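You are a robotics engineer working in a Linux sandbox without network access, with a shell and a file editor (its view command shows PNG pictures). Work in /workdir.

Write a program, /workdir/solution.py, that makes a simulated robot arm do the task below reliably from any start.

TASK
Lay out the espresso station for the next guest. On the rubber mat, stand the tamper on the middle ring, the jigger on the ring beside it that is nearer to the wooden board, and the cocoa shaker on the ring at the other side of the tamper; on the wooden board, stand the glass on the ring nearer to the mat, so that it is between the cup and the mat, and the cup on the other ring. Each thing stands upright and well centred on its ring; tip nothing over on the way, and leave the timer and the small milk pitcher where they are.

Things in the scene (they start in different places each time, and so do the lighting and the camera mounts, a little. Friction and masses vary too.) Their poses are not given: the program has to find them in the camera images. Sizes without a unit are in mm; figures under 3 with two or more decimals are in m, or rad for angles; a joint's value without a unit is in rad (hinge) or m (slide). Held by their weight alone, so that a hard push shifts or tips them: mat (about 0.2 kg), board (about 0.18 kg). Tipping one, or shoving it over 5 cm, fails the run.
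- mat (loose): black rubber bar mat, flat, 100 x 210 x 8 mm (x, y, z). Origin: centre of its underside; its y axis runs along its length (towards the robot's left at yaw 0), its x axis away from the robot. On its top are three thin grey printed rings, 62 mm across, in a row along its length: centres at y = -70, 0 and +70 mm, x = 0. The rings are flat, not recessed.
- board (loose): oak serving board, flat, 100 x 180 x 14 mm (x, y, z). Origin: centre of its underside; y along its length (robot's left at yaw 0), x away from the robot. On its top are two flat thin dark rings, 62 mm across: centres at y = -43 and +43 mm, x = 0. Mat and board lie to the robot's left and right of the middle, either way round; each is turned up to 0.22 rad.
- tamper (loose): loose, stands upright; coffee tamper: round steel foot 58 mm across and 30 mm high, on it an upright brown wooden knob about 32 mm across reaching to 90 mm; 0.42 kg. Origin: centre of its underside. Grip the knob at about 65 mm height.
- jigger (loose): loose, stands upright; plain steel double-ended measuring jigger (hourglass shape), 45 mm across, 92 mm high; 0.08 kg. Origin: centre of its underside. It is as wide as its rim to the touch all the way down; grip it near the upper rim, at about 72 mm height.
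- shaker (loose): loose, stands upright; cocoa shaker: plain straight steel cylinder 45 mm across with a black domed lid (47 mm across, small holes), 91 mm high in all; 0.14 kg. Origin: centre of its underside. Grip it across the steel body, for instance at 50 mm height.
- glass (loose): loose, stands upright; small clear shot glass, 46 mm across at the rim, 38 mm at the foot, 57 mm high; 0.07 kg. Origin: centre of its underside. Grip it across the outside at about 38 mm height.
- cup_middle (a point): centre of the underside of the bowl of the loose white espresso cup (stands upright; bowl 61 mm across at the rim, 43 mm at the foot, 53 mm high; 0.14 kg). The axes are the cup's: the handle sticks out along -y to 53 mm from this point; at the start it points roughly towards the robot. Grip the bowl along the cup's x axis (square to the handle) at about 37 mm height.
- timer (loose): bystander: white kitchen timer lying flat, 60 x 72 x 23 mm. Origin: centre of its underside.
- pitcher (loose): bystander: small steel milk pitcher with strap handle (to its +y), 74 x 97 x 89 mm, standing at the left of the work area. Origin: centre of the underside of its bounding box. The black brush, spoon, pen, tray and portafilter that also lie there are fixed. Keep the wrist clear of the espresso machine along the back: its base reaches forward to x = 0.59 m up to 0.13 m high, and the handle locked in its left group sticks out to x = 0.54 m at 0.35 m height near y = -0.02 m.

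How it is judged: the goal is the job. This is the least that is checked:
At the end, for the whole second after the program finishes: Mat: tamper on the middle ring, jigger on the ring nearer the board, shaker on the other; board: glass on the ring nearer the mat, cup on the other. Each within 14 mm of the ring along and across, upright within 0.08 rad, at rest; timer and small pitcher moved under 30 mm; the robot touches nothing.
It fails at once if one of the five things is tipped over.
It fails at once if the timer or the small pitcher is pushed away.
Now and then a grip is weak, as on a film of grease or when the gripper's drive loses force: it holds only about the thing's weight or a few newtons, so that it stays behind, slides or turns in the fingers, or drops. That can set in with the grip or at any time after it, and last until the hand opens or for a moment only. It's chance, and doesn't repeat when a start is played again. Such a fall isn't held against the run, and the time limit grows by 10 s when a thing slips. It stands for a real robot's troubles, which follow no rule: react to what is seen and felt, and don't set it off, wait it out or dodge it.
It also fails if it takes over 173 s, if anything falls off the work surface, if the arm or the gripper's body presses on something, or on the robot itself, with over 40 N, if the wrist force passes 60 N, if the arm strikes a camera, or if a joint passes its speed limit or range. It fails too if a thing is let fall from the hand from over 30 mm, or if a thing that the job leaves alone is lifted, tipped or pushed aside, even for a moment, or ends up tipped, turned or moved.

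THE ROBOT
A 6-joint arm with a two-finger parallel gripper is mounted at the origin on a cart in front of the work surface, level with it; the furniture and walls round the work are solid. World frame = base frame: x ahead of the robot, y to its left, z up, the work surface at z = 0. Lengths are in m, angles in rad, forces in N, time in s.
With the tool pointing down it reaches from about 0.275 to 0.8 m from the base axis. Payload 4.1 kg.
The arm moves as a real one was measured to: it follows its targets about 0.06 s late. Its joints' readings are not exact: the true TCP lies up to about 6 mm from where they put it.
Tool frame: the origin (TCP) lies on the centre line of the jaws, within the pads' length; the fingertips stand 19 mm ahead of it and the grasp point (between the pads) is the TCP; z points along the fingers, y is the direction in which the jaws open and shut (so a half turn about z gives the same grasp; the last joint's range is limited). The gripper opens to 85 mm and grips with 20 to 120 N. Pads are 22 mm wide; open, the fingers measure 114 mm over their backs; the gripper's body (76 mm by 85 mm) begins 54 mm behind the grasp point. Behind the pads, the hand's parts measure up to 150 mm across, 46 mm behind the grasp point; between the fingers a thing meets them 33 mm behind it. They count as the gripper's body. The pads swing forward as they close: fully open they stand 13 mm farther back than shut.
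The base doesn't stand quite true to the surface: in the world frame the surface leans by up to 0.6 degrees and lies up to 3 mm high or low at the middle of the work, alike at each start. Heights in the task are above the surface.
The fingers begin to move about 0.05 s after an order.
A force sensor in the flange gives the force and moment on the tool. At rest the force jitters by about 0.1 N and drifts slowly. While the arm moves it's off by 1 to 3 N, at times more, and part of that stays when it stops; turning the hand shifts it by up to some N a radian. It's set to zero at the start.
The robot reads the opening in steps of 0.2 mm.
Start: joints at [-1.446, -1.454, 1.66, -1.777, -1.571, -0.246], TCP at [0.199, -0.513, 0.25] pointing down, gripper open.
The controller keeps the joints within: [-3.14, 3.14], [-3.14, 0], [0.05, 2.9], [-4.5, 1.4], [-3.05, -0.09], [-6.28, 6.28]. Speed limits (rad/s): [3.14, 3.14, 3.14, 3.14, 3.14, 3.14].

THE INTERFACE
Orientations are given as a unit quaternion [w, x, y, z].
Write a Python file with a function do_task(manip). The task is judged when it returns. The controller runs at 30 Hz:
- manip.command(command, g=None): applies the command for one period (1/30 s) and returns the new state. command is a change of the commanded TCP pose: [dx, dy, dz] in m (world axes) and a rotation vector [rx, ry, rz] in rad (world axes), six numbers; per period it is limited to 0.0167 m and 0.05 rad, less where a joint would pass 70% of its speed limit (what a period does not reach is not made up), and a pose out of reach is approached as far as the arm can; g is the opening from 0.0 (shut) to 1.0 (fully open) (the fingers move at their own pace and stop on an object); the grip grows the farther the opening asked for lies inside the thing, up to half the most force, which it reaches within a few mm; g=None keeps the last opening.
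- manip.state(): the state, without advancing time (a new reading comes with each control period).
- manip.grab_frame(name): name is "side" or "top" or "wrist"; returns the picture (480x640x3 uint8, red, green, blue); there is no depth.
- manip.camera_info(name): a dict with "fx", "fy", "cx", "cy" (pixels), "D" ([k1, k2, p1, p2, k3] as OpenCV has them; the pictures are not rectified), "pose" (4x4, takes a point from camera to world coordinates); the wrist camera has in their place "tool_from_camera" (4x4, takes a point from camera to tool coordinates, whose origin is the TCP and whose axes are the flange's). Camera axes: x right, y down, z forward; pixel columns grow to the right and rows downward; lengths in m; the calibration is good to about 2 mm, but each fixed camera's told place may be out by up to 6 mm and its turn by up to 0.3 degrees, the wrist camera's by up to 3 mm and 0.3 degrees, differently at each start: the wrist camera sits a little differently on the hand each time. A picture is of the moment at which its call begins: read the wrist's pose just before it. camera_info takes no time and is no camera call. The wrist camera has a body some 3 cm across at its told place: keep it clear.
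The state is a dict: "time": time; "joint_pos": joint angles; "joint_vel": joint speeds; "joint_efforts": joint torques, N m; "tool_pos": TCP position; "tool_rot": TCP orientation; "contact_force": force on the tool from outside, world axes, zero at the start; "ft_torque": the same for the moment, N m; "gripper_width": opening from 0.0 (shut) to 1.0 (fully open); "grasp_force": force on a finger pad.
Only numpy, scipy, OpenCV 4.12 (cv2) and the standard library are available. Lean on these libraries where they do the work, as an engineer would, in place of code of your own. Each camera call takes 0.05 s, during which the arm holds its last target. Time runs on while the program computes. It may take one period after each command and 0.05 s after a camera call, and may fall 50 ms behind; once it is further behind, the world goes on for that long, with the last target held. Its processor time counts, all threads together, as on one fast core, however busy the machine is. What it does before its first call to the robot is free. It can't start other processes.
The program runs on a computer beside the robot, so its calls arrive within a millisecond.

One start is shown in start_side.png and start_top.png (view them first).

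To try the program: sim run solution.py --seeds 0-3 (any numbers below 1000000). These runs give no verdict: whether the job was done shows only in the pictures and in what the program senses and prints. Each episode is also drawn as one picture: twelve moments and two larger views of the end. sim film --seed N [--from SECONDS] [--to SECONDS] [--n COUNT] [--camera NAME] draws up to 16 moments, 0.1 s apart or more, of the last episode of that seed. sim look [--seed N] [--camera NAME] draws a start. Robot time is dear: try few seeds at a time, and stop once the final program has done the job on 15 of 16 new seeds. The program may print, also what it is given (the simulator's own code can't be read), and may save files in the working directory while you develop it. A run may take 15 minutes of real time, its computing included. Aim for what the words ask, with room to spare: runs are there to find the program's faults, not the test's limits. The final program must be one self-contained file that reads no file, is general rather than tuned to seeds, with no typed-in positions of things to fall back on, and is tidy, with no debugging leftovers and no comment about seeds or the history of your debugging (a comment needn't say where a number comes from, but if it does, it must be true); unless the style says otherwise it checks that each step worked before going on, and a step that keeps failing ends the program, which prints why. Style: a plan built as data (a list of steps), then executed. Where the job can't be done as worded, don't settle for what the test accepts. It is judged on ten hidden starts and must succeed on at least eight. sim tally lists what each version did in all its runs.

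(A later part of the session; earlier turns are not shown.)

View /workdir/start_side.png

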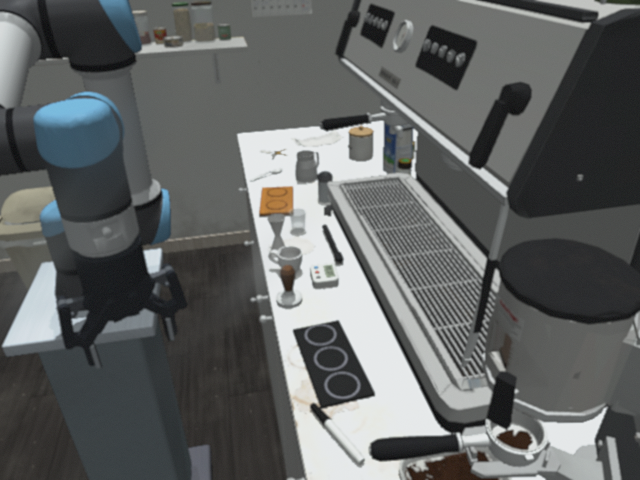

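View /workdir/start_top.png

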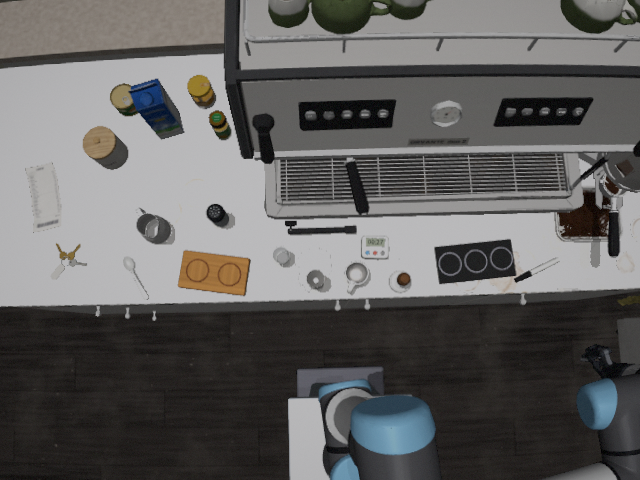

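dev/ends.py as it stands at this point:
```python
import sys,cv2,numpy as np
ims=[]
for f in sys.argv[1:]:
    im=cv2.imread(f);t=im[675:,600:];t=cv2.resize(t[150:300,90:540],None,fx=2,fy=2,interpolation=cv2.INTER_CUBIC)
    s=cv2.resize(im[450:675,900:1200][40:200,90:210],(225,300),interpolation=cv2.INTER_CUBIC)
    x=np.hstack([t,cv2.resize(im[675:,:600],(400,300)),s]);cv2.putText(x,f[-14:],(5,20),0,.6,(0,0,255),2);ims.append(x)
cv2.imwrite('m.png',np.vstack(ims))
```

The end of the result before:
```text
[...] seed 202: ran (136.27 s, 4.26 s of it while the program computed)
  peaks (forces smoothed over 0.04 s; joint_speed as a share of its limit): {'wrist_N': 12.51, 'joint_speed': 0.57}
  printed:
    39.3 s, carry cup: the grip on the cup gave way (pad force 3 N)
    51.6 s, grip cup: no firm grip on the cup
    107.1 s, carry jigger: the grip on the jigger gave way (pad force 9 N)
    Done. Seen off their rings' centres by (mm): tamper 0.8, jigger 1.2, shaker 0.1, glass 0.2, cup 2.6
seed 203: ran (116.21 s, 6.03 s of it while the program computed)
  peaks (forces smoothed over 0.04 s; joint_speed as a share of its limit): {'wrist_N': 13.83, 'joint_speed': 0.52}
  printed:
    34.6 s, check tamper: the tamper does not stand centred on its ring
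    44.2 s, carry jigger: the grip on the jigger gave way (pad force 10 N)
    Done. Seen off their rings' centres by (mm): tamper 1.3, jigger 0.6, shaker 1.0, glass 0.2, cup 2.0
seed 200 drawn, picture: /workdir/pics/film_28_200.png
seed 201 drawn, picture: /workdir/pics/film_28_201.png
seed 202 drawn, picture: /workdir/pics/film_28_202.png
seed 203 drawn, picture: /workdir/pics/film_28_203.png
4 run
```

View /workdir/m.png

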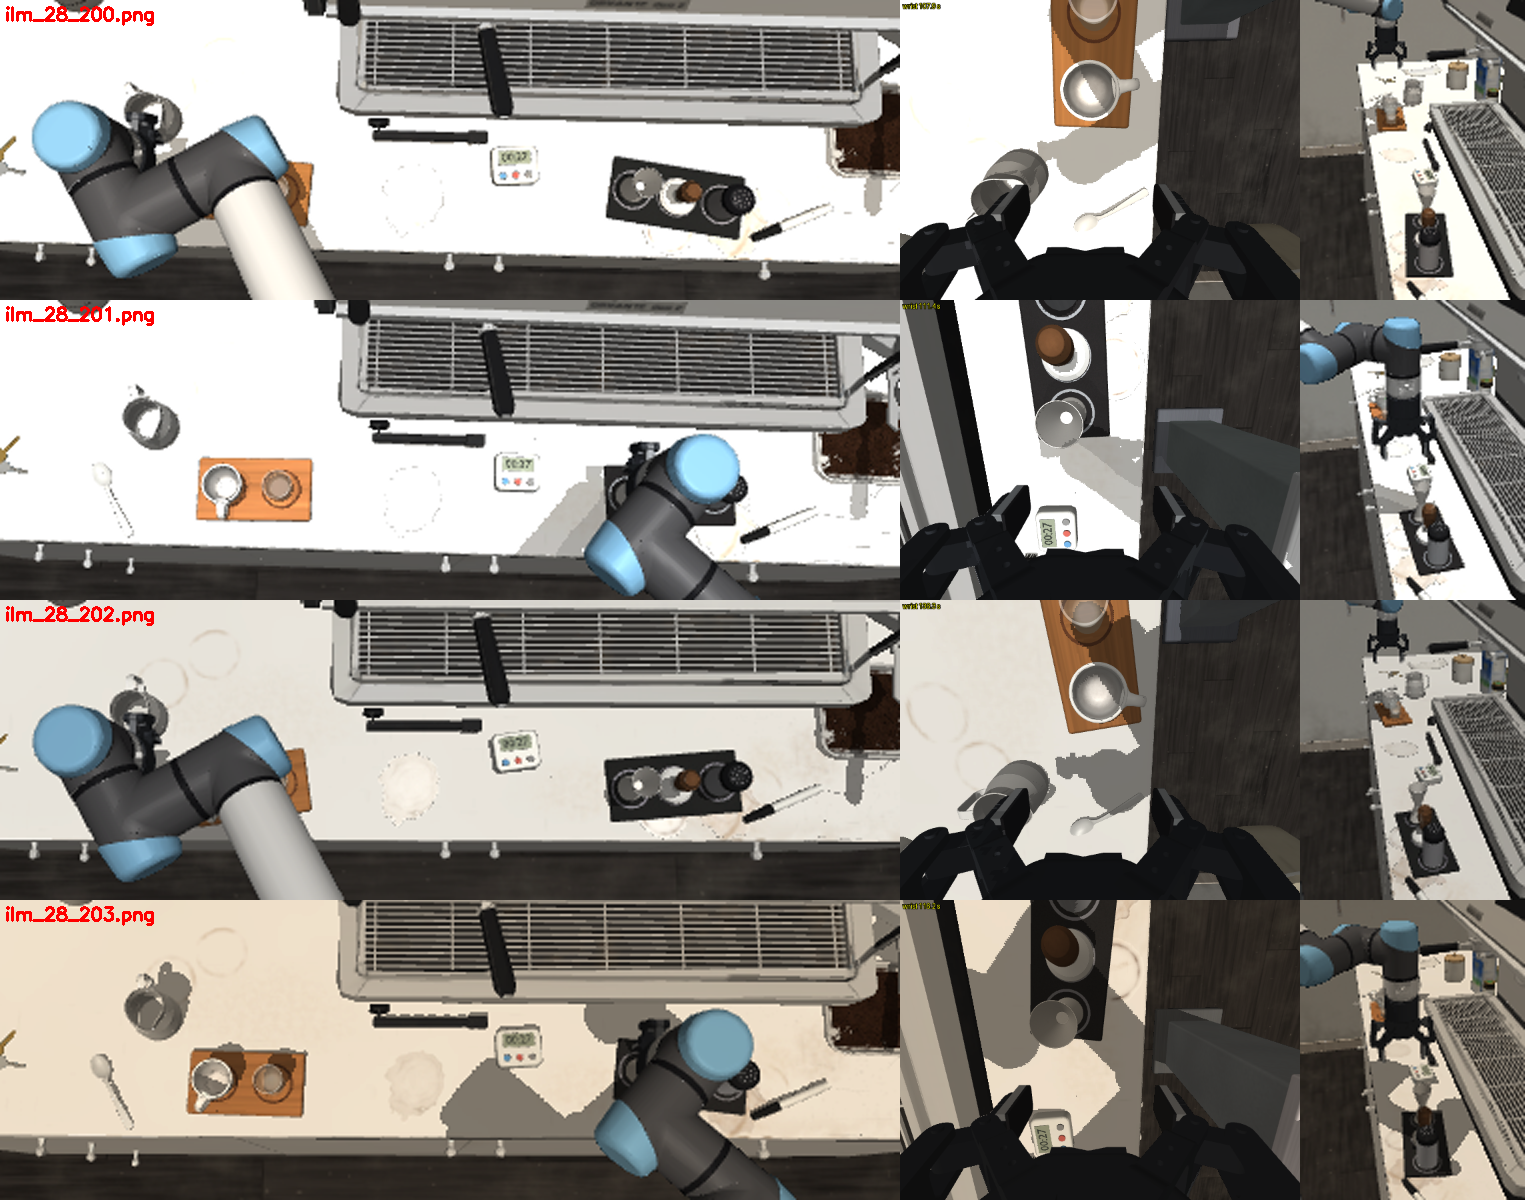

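```bash
cd /workdir; sim run solution.py --seeds 204-207 | tee o.txt; python3 dev/ends.py $(grep -o '/workdir/pics/[a-z0-9_]*.png' o.txt)
```

View /workdir/m.png

```text
seed 204: ran (100.42 s, 4.01 s of it while the program computed)
  peaks (forces smoothed over 0.04 s; joint_speed as a share of its limit): {'wrist_N': 11.98, 'joint_speed': 0.54}
  printed:
    Done. Seen off their rings' centres by (mm): tamper 0.4, jigger 0.2, shaker 0.3, glass 0.7, cup 1.7
seed 205: ran (108.52 s, 3.62 s of it while the program computed)
  peaks (forces smoothed over 0.04 s; joint_speed as a share of its limit): {'wrist_N': 12.95, 'joint_speed': 0.53}
  printed:
    67.9 s, grip tamper: no firm grip on the tamper
    Done. Seen off their rings' centres by (mm): tamper 0.8, jigger 0.9, shaker 0.2, glass 0.1, cup 1.5
seed 206: ran (121.2 s, 5.15 s of it while the program computed)
  peaks (forces smoothed over 0.04 s; joint_speed as a share of its limit): {'wrist_N': 8.99, 'joint_speed': 0.49}
  printed:
    40.1 s, grip tamper: no firm grip on the tamper
    78.1 s, carry jigger: the grip on the jigger gave way (pad force 19 N)
    Done. Seen off their rings' centres by (mm): tamper 1.1, jigger 0.3, shaker 0.9, glass 0.3, cup 1.4
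seed 207: ran (109.78 s, 6.87 s of it while the program computed)
  peaks (forces smoothed over 0.04 s; joint_speed as a share of its limit): {'wrist_N': 6.36, 'joint_speed': 0.49}
  printed:
    Done. Seen off their rings' centres by (mm): tamper 0.7, jigger 0.1, shaker 0.7, glass 0.6, cup 2.8
seed 204 drawn, picture: /workdir/pics/film_32_204.png
seed 205 drawn, picture: /workdir/pics/film_32_205.png
seed 206 drawn, picture: /workdir/pics/film_32_206.png
seed 207 drawn, picture: /workdir/pics/film_32_207.png
4 run
```

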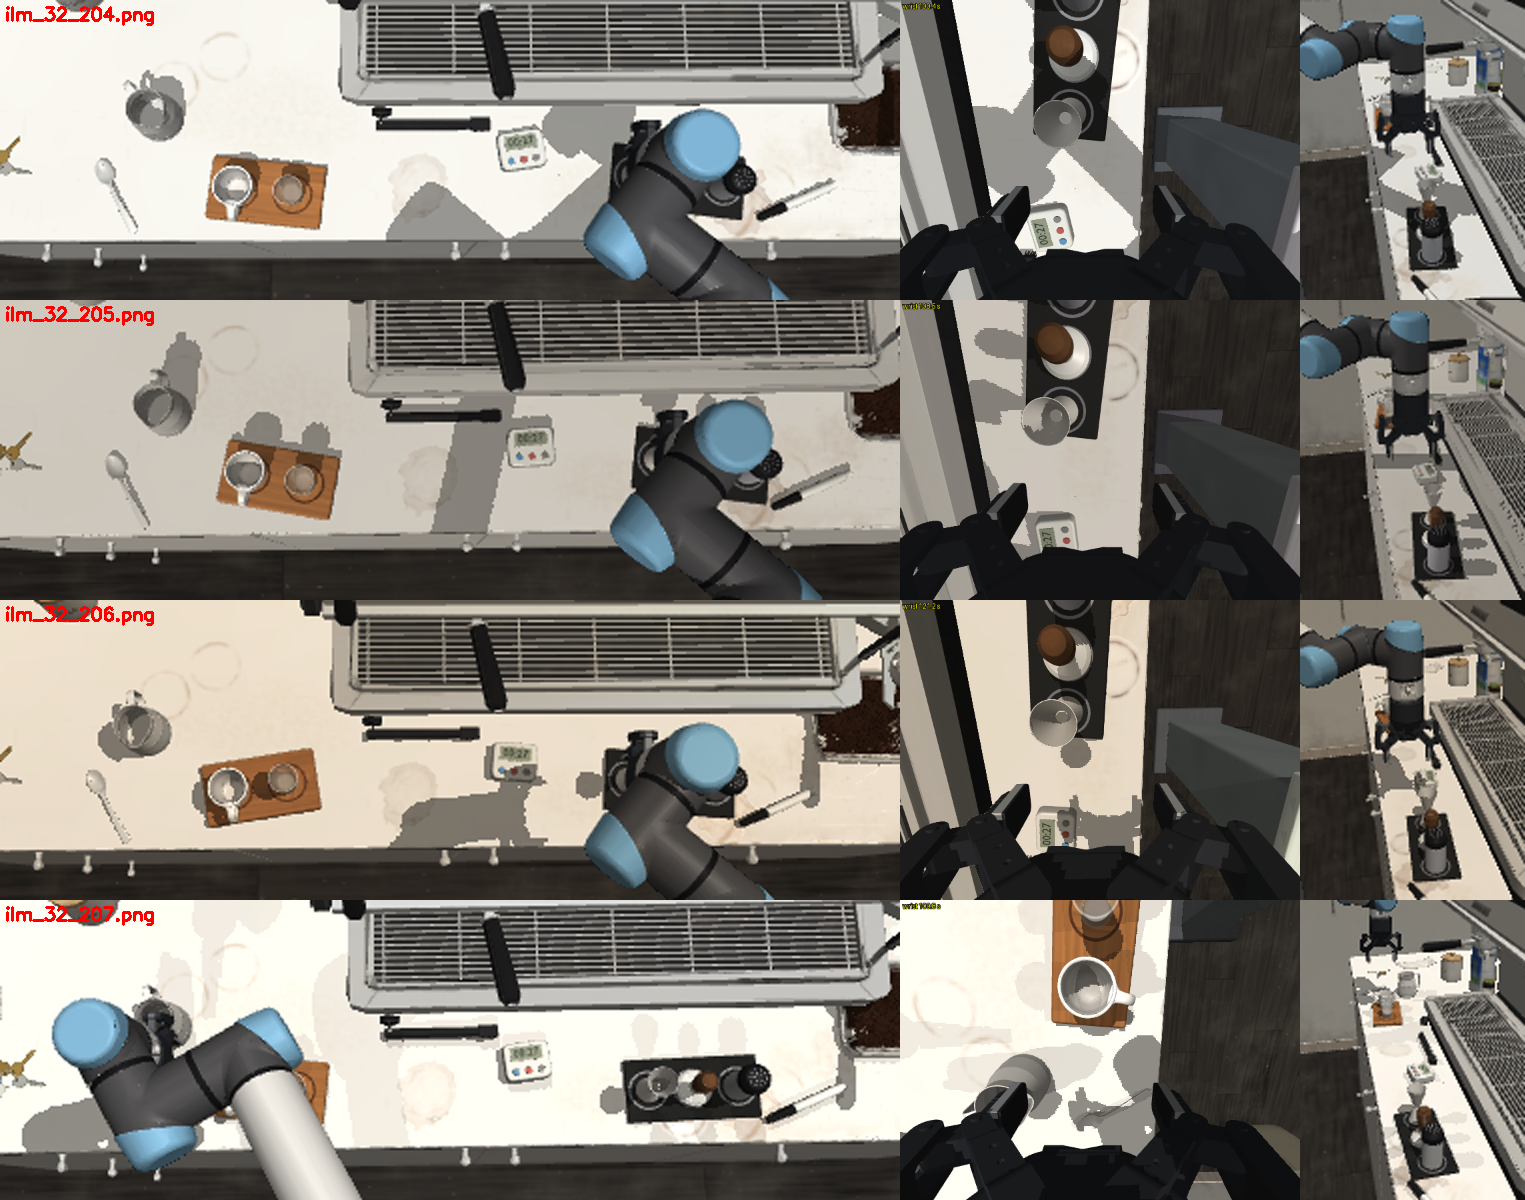

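```bash
cd /workdir; sim run solution.py --seeds 208-211 | tee o.txt; python3 dev/ends.py $(grep -o '/workdir/pics/[a-z0-9_]*.png' o.txt)
```

View /workdir/m.png

```text
seed 208: ran (114.74 s, 4.69 s of it while the program computed)
  peaks (forces smoothed over 0.04 s; joint_speed as a share of its limit): {'wrist_N': 12.24, 'joint_speed': 0.56}
  printed:
    35.1 s, check tamper: the tamper does not stand centred on its ring
    Done. Seen off their rings' centres by (mm): tamper 1.5, jigger 0.3, shaker 0.7, glass 0.7, cup 2.1
seed 209: ran (113.9 s, 4.95 s of it while the program computed)
  peaks (forces smoothed over 0.04 s; joint_speed as a share of its limit): {'wrist_N': 7.62, 'joint_speed': 0.43}
  printed:
    Done. Seen off their rings' centres by (mm): tamper 0.2, jigger 0.9, shaker 0.9, glass 1.0, cup 1.6
seed 210: ran (102.28 s, 5.62 s of it while the program computed)
  peaks (forces smoothed over 0.04 s; joint_speed as a share of its limit): {'wrist_N': 13.35, 'joint_speed': 0.57}
  printed:
    50.3 s, check tamper: the tamper does not stand centred on its ring
    52.0 s, approach tamper: the tamper is not where it was
    Done. Seen off their rings' centres by (mm): tamper 1.0, jigger 0.3, shaker 1.2, glass 0.2, cup 0.7
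seed 211: ran (104.2 s, 3.87 s of it while the program computed)
  peaks (forces smoothed over 0.04 s; joint_speed as a share of its limit): {'wrist_N': 11.53, 'joint_speed': 0.49}
  printed:
    Done. Seen off their rings' centres by (mm): tamper 1.2, jigger 0.3, shaker 0.8, glass 0.3, cup 1.4
seed 208 drawn, picture: /workdir/pics/film_36_208.png
seed 209 drawn, picture: /workdir/pics/film_36_209.png
seed 210 drawn, picture: /workdir/pics/film_36_210.png
seed 211 drawn, picture: /workdir/pics/film_36_211.png
4 run
```

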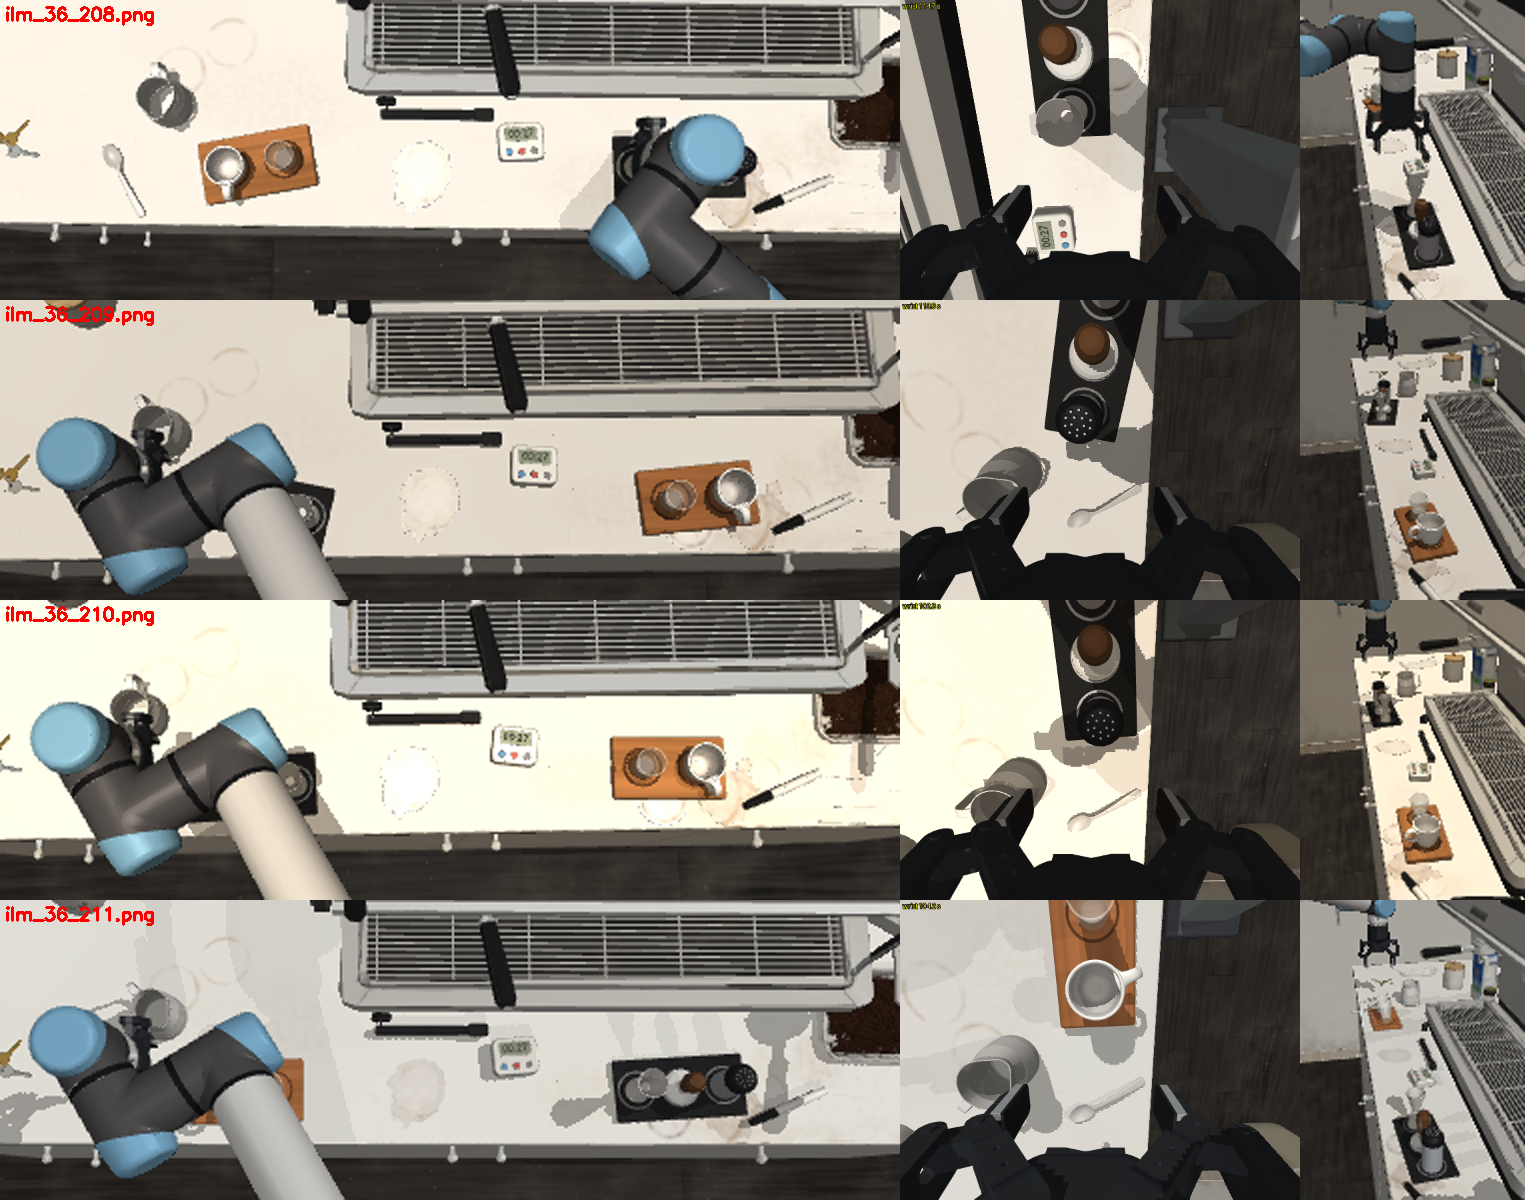

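```bash
cd /workdir; sim run solution.py --seeds 212-215 | tee o.txt; python3 dev/ends.py $(grep -o '/workdir/pics/[a-z0-9_]*.png' o.txt); sim tally solution.py; grep -n -i "dbg\|seed\|open(" solution.py; sed -n 1,110p solution.py
```

View /workdir/m.png

```text
seed 212: ran (114.72 s, 6.11 s of it while the program computed)
  peaks (forces smoothed over 0.04 s; joint_speed as a share of its limit): {'wrist_N': 7.42, 'joint_speed': 0.47}
  printed:
    Done. Seen off their rings' centres by (mm): tamper 0.7, jigger 0.7, shaker 1.6, glass 0.2, cup 1.9
seed 213: ran (123.12 s, 4.13 s of it while the program computed)
  peaks (forces smoothed over 0.04 s; joint_speed as a share of its limit): {'wrist_N': 12.13, 'joint_speed': 0.45}
  printed:
    70.1 s, carry cup: the grip on the cup gave way (pad force 25 N)
    Done. Seen off their rings' centres by (mm): tamper 0.9, jigger 0.4, shaker 1.3, glass 1.0, cup 0.3
seed 214: ran (120.87 s, 5.71 s of it while the program computed)
  peaks (forces smoothed over 0.04 s; joint_speed as a share of its limit): {'wrist_N': 11.45, 'joint_speed': 0.57}
  printed:
    94.9 s, grip jigger: no firm grip on the jigger
    Done. Seen off their rings' centres by (mm): tamper 0.2, jigger 1.5, shaker 0.3, glass 0.4, cup 1.9
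seed 215: ran (113.16 s, 6.42 s of it while the program computed)
  peaks (forces smoothed over 0.04 s; joint_speed as a share of its limit): {'wrist_N': 13.07, 'joint_speed': 0.58}
  printed:
    Done. Seen off their rings' centres by (mm): tamper 1.4, jigger 0.3, shaker 0.4, glass 0.2, cup 2.1
seed 212 drawn, picture: /workdir/pics/film_40_212.png
seed 213 drawn, picture: /workdir/pics/film_40_213.png
seed 214 drawn, picture: /workdir/pics/film_40_214.png
seed 215 drawn, picture: /workdir/pics/film_40_215.png
4 run
version 1, dev/probe0.py: 1 runs, on seeds 0; peak wrist force 0 N, highest fall 0 mm, largest shift of a thing to be left alone 0 mm
version 2, dev/probe1.py: 3 runs, on seeds 0-2; peak wrist force 2 N, highest fall 0 mm, largest shift of a thing to be left alone 0 mm
version 3, dev/logged.py: 1 runs, on seeds 0; peak wrist force 18 N, highest fall 0 mm, largest shift of a thing to be left alone 0 mm
version 4, dev/logged.py: 2 runs, on seeds 1-2; peak wrist force 12 N, highest fall 0 mm, largest shift of a thing to be left alone 0 mm
version 5, dev/logged.py: 4 runs, on seeds 3-6; peak wrist force 13 N, highest fall 0 mm, largest shift of a thing to be left alone 0 mm
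version 6, dev/inj.py: 2 runs, on seeds 7-8; peak wrist force 21 N, highest fall 24 mm, largest shift of a thing to be left alone 1 mm
version 7, dev/inj.py: 1 runs, on seeds 8; peak wrist force 14 N, highest fall 15 mm, largest shift of a thing to be left alone 0 mm
version 8, solution.py: 8 runs, on seeds 100-107; peak wrist force 14 N, highest fall 0 mm, largest shift of a thing to be left alone 0 mm
version 9, dev/logged.py: 2 runs, on seeds 104,107; peak wrist force 7 N, highest fall 0 mm, largest shift of a thing to be left alone 0 mm
version 10, solution.py as it stands: 16 runs, on seeds 200-215; peak wrist force 14 N, highest fall 0 mm, largest shift of a thing to be left alone 0 mm
"""Lay out the espresso station: stand five things on the rings of the mat and the board.

The wrist camera surveys the counter; rims and rings are found as circles of known radius and
height. A plan (a list of steps) is then built and executed. Units: m, rad, N, s.
"""
import itertools
from collections import Counter
from dataclasses import dataclass
from functools import lru_cache

import cv2
import numpy as np
from scipy.ndimage import gaussian_filter1d, maximum_filter
from scipy.optimize import least_squares
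from scipy.sparse import coo_matrix
from scipy.sparse.csgraph import dijkstra
from scipy.spatial.transform import Rotation


class StepFailed(Exception):
    """A step's check did not pass."""


# ---------------------------------------------------------------- shapes

@dataclass(frozen=True)
class Circle:
    """A level circle to look for: the radii of its edges and its height."""
    radii: tuple
    z: float

    def raised(self, height):
        return Circle(self.radii, self.z + height)


@dataclass(frozen=True)
class Thing:
    name: str
    rim: Circle
    height: float
    radius: float       # at its widest
    width: float        # between the pads
    grip_z: float


@dataclass(frozen=True)
class Plate:
    name: str
    ring: Circle
    ring_offsets: tuple
    half_length: float


TAMPER = Thing("tamper", Circle((0.016,), 0.080), 0.090, 0.029, 0.032, 0.065)
JIGGER = Thing("jigger", Circle((0.022,), 0.092), 0.092, 0.0225, 0.045, 0.072)
SHAKER = Thing("shaker", Circle((0.0233,), 0.080), 0.091, 0.0235, 0.046, 0.053)
GLASS = Thing("glass", Circle((0.0205, 0.023), 0.057), 0.057, 0.023, 0.046, 0.038)
CUP = Thing("cup", Circle((0.0275, 0.0305), 0.053), 0.053, 0.0305, 0.061, 0.037)
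THINGS = (TAMPER, JIGGER, SHAKER, GLASS, CUP)
MAT = Plate("mat", Circle((0.0275, 0.031), 0.008), (-0.070, 0.0, 0.070), 0.105)
BOARD = Plate("board", Circle((0.0285, 0.031), 0.014), (-0.043, 0.043), 0.090)
PLATE_HALF_WIDTH = 0.050
PITCHER_RIM = Circle((0.029, 0.031, 0.033), 0.087)

GOALS = {JIGGER: (MAT, 0), TAMPER: (MAT, 1), SHAKER: (MAT, 2),      # rings are counted from the other plate
         GLASS: (BOARD, 0), CUP: (BOARD, 1)}

WORK_AREA = np.array([[0.40, -0.52], [0.72, 0.58]])     # the stretch of counter that is searched, from its edge


def unit(angle):
    return np.array([np.cos(angle), np.sin(angle)])


def pose_matrix(rotation, position):
    pose = np.eye(4)
    pose[:3, :3], pose[:3, 3] = rotation.as_matrix(), position
    return pose


def tool_pose(state):
    return pose_matrix(Rotation.from_quat(state["tool_rot"], scalar_first=True), state["tool_pos"])


# ---------------------------------------------------------------- seeing

PIXEL = 0.001           # cell size of the plan views
SEEN = 0.42             # least score at which a circle counts as found


@dataclass
class View:
    """An undistorted wrist picture and the tool pose at which it was taken."""
    colour: np.ndarray
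    tone: np.ndarray
    tool: np.ndarray


@lru_cache
def ring_kernels(radii):
    """Kernels that average over the circles: plainly, and weighted for edges that run along them."""
    reach = int(max(radii) / PIXEL) + 3
    x, y = np.mgrid[-reach:reach + 1, -reach:reach + 1]
    band = sum(np.exp(-0.5 * ((np.hypot(x, y) - r / PIXEL) / 0.8) ** 2) for r in radii)
    band /= band.sum()
    twice = 2 * np.arctan2(y, x)
    return [k.astype(np.float32) for k in (band * np.cos(twice), band * np.sin(twice), band)]


def correlate(image, kernel):
```

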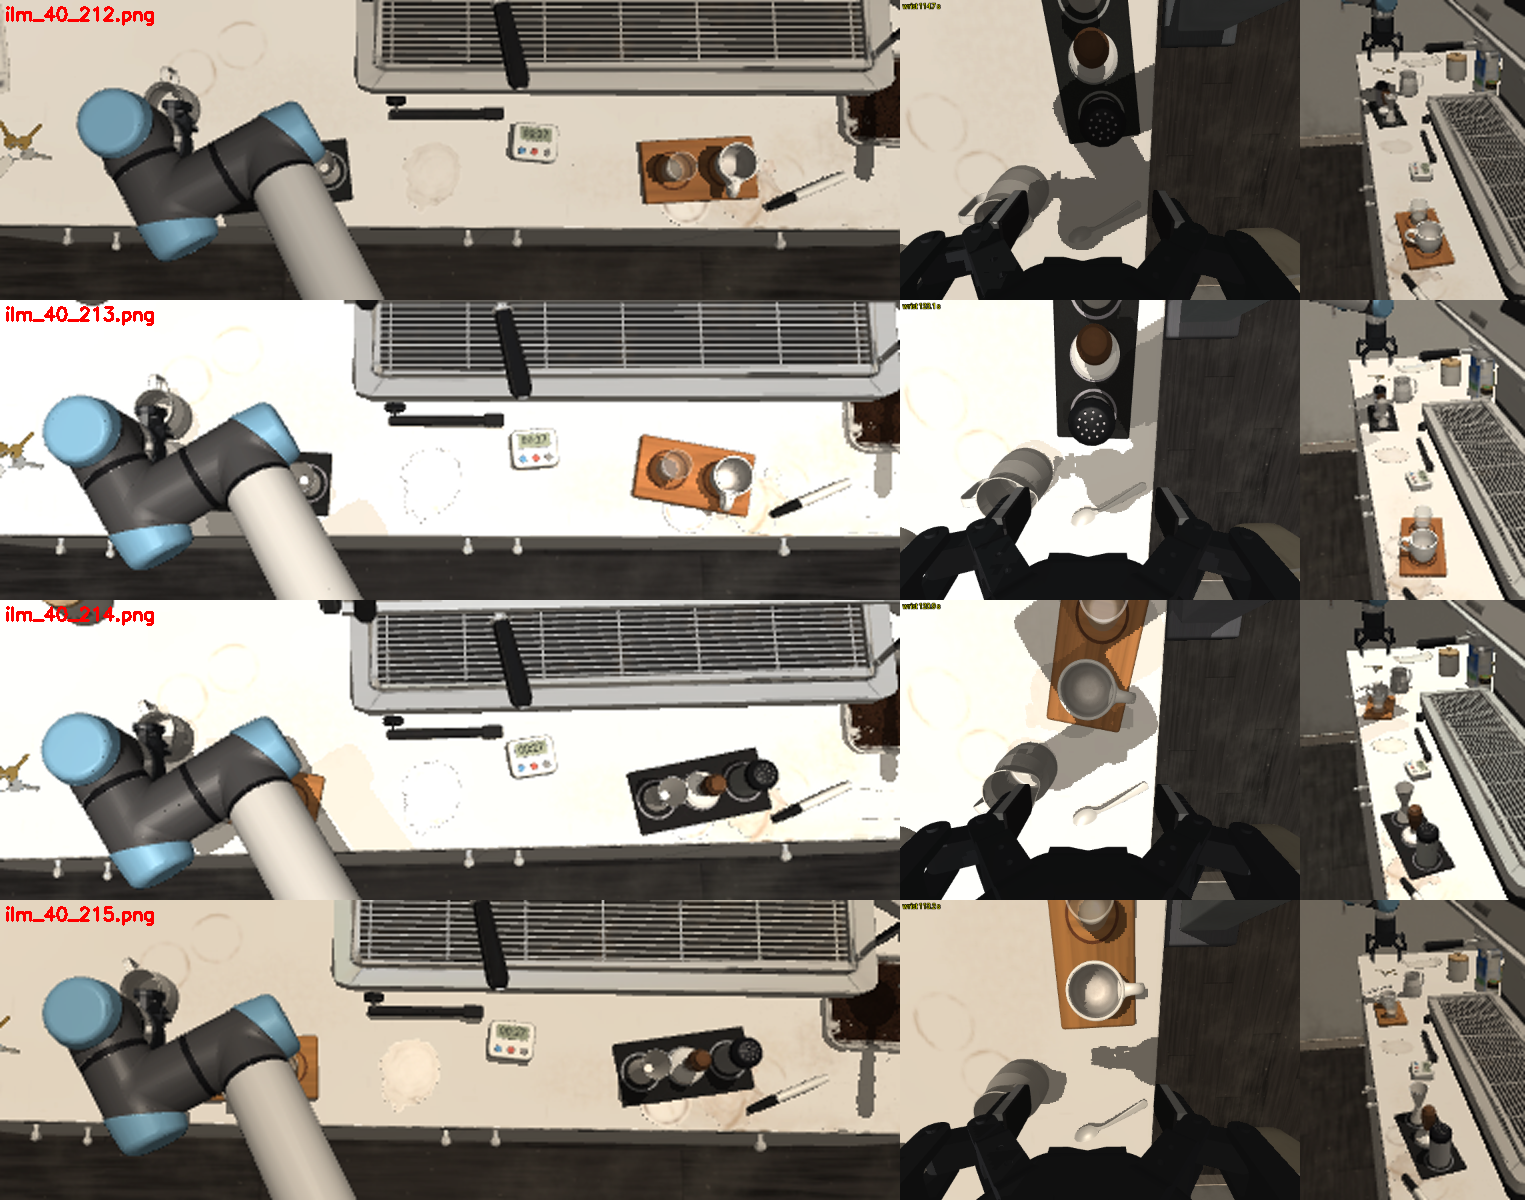

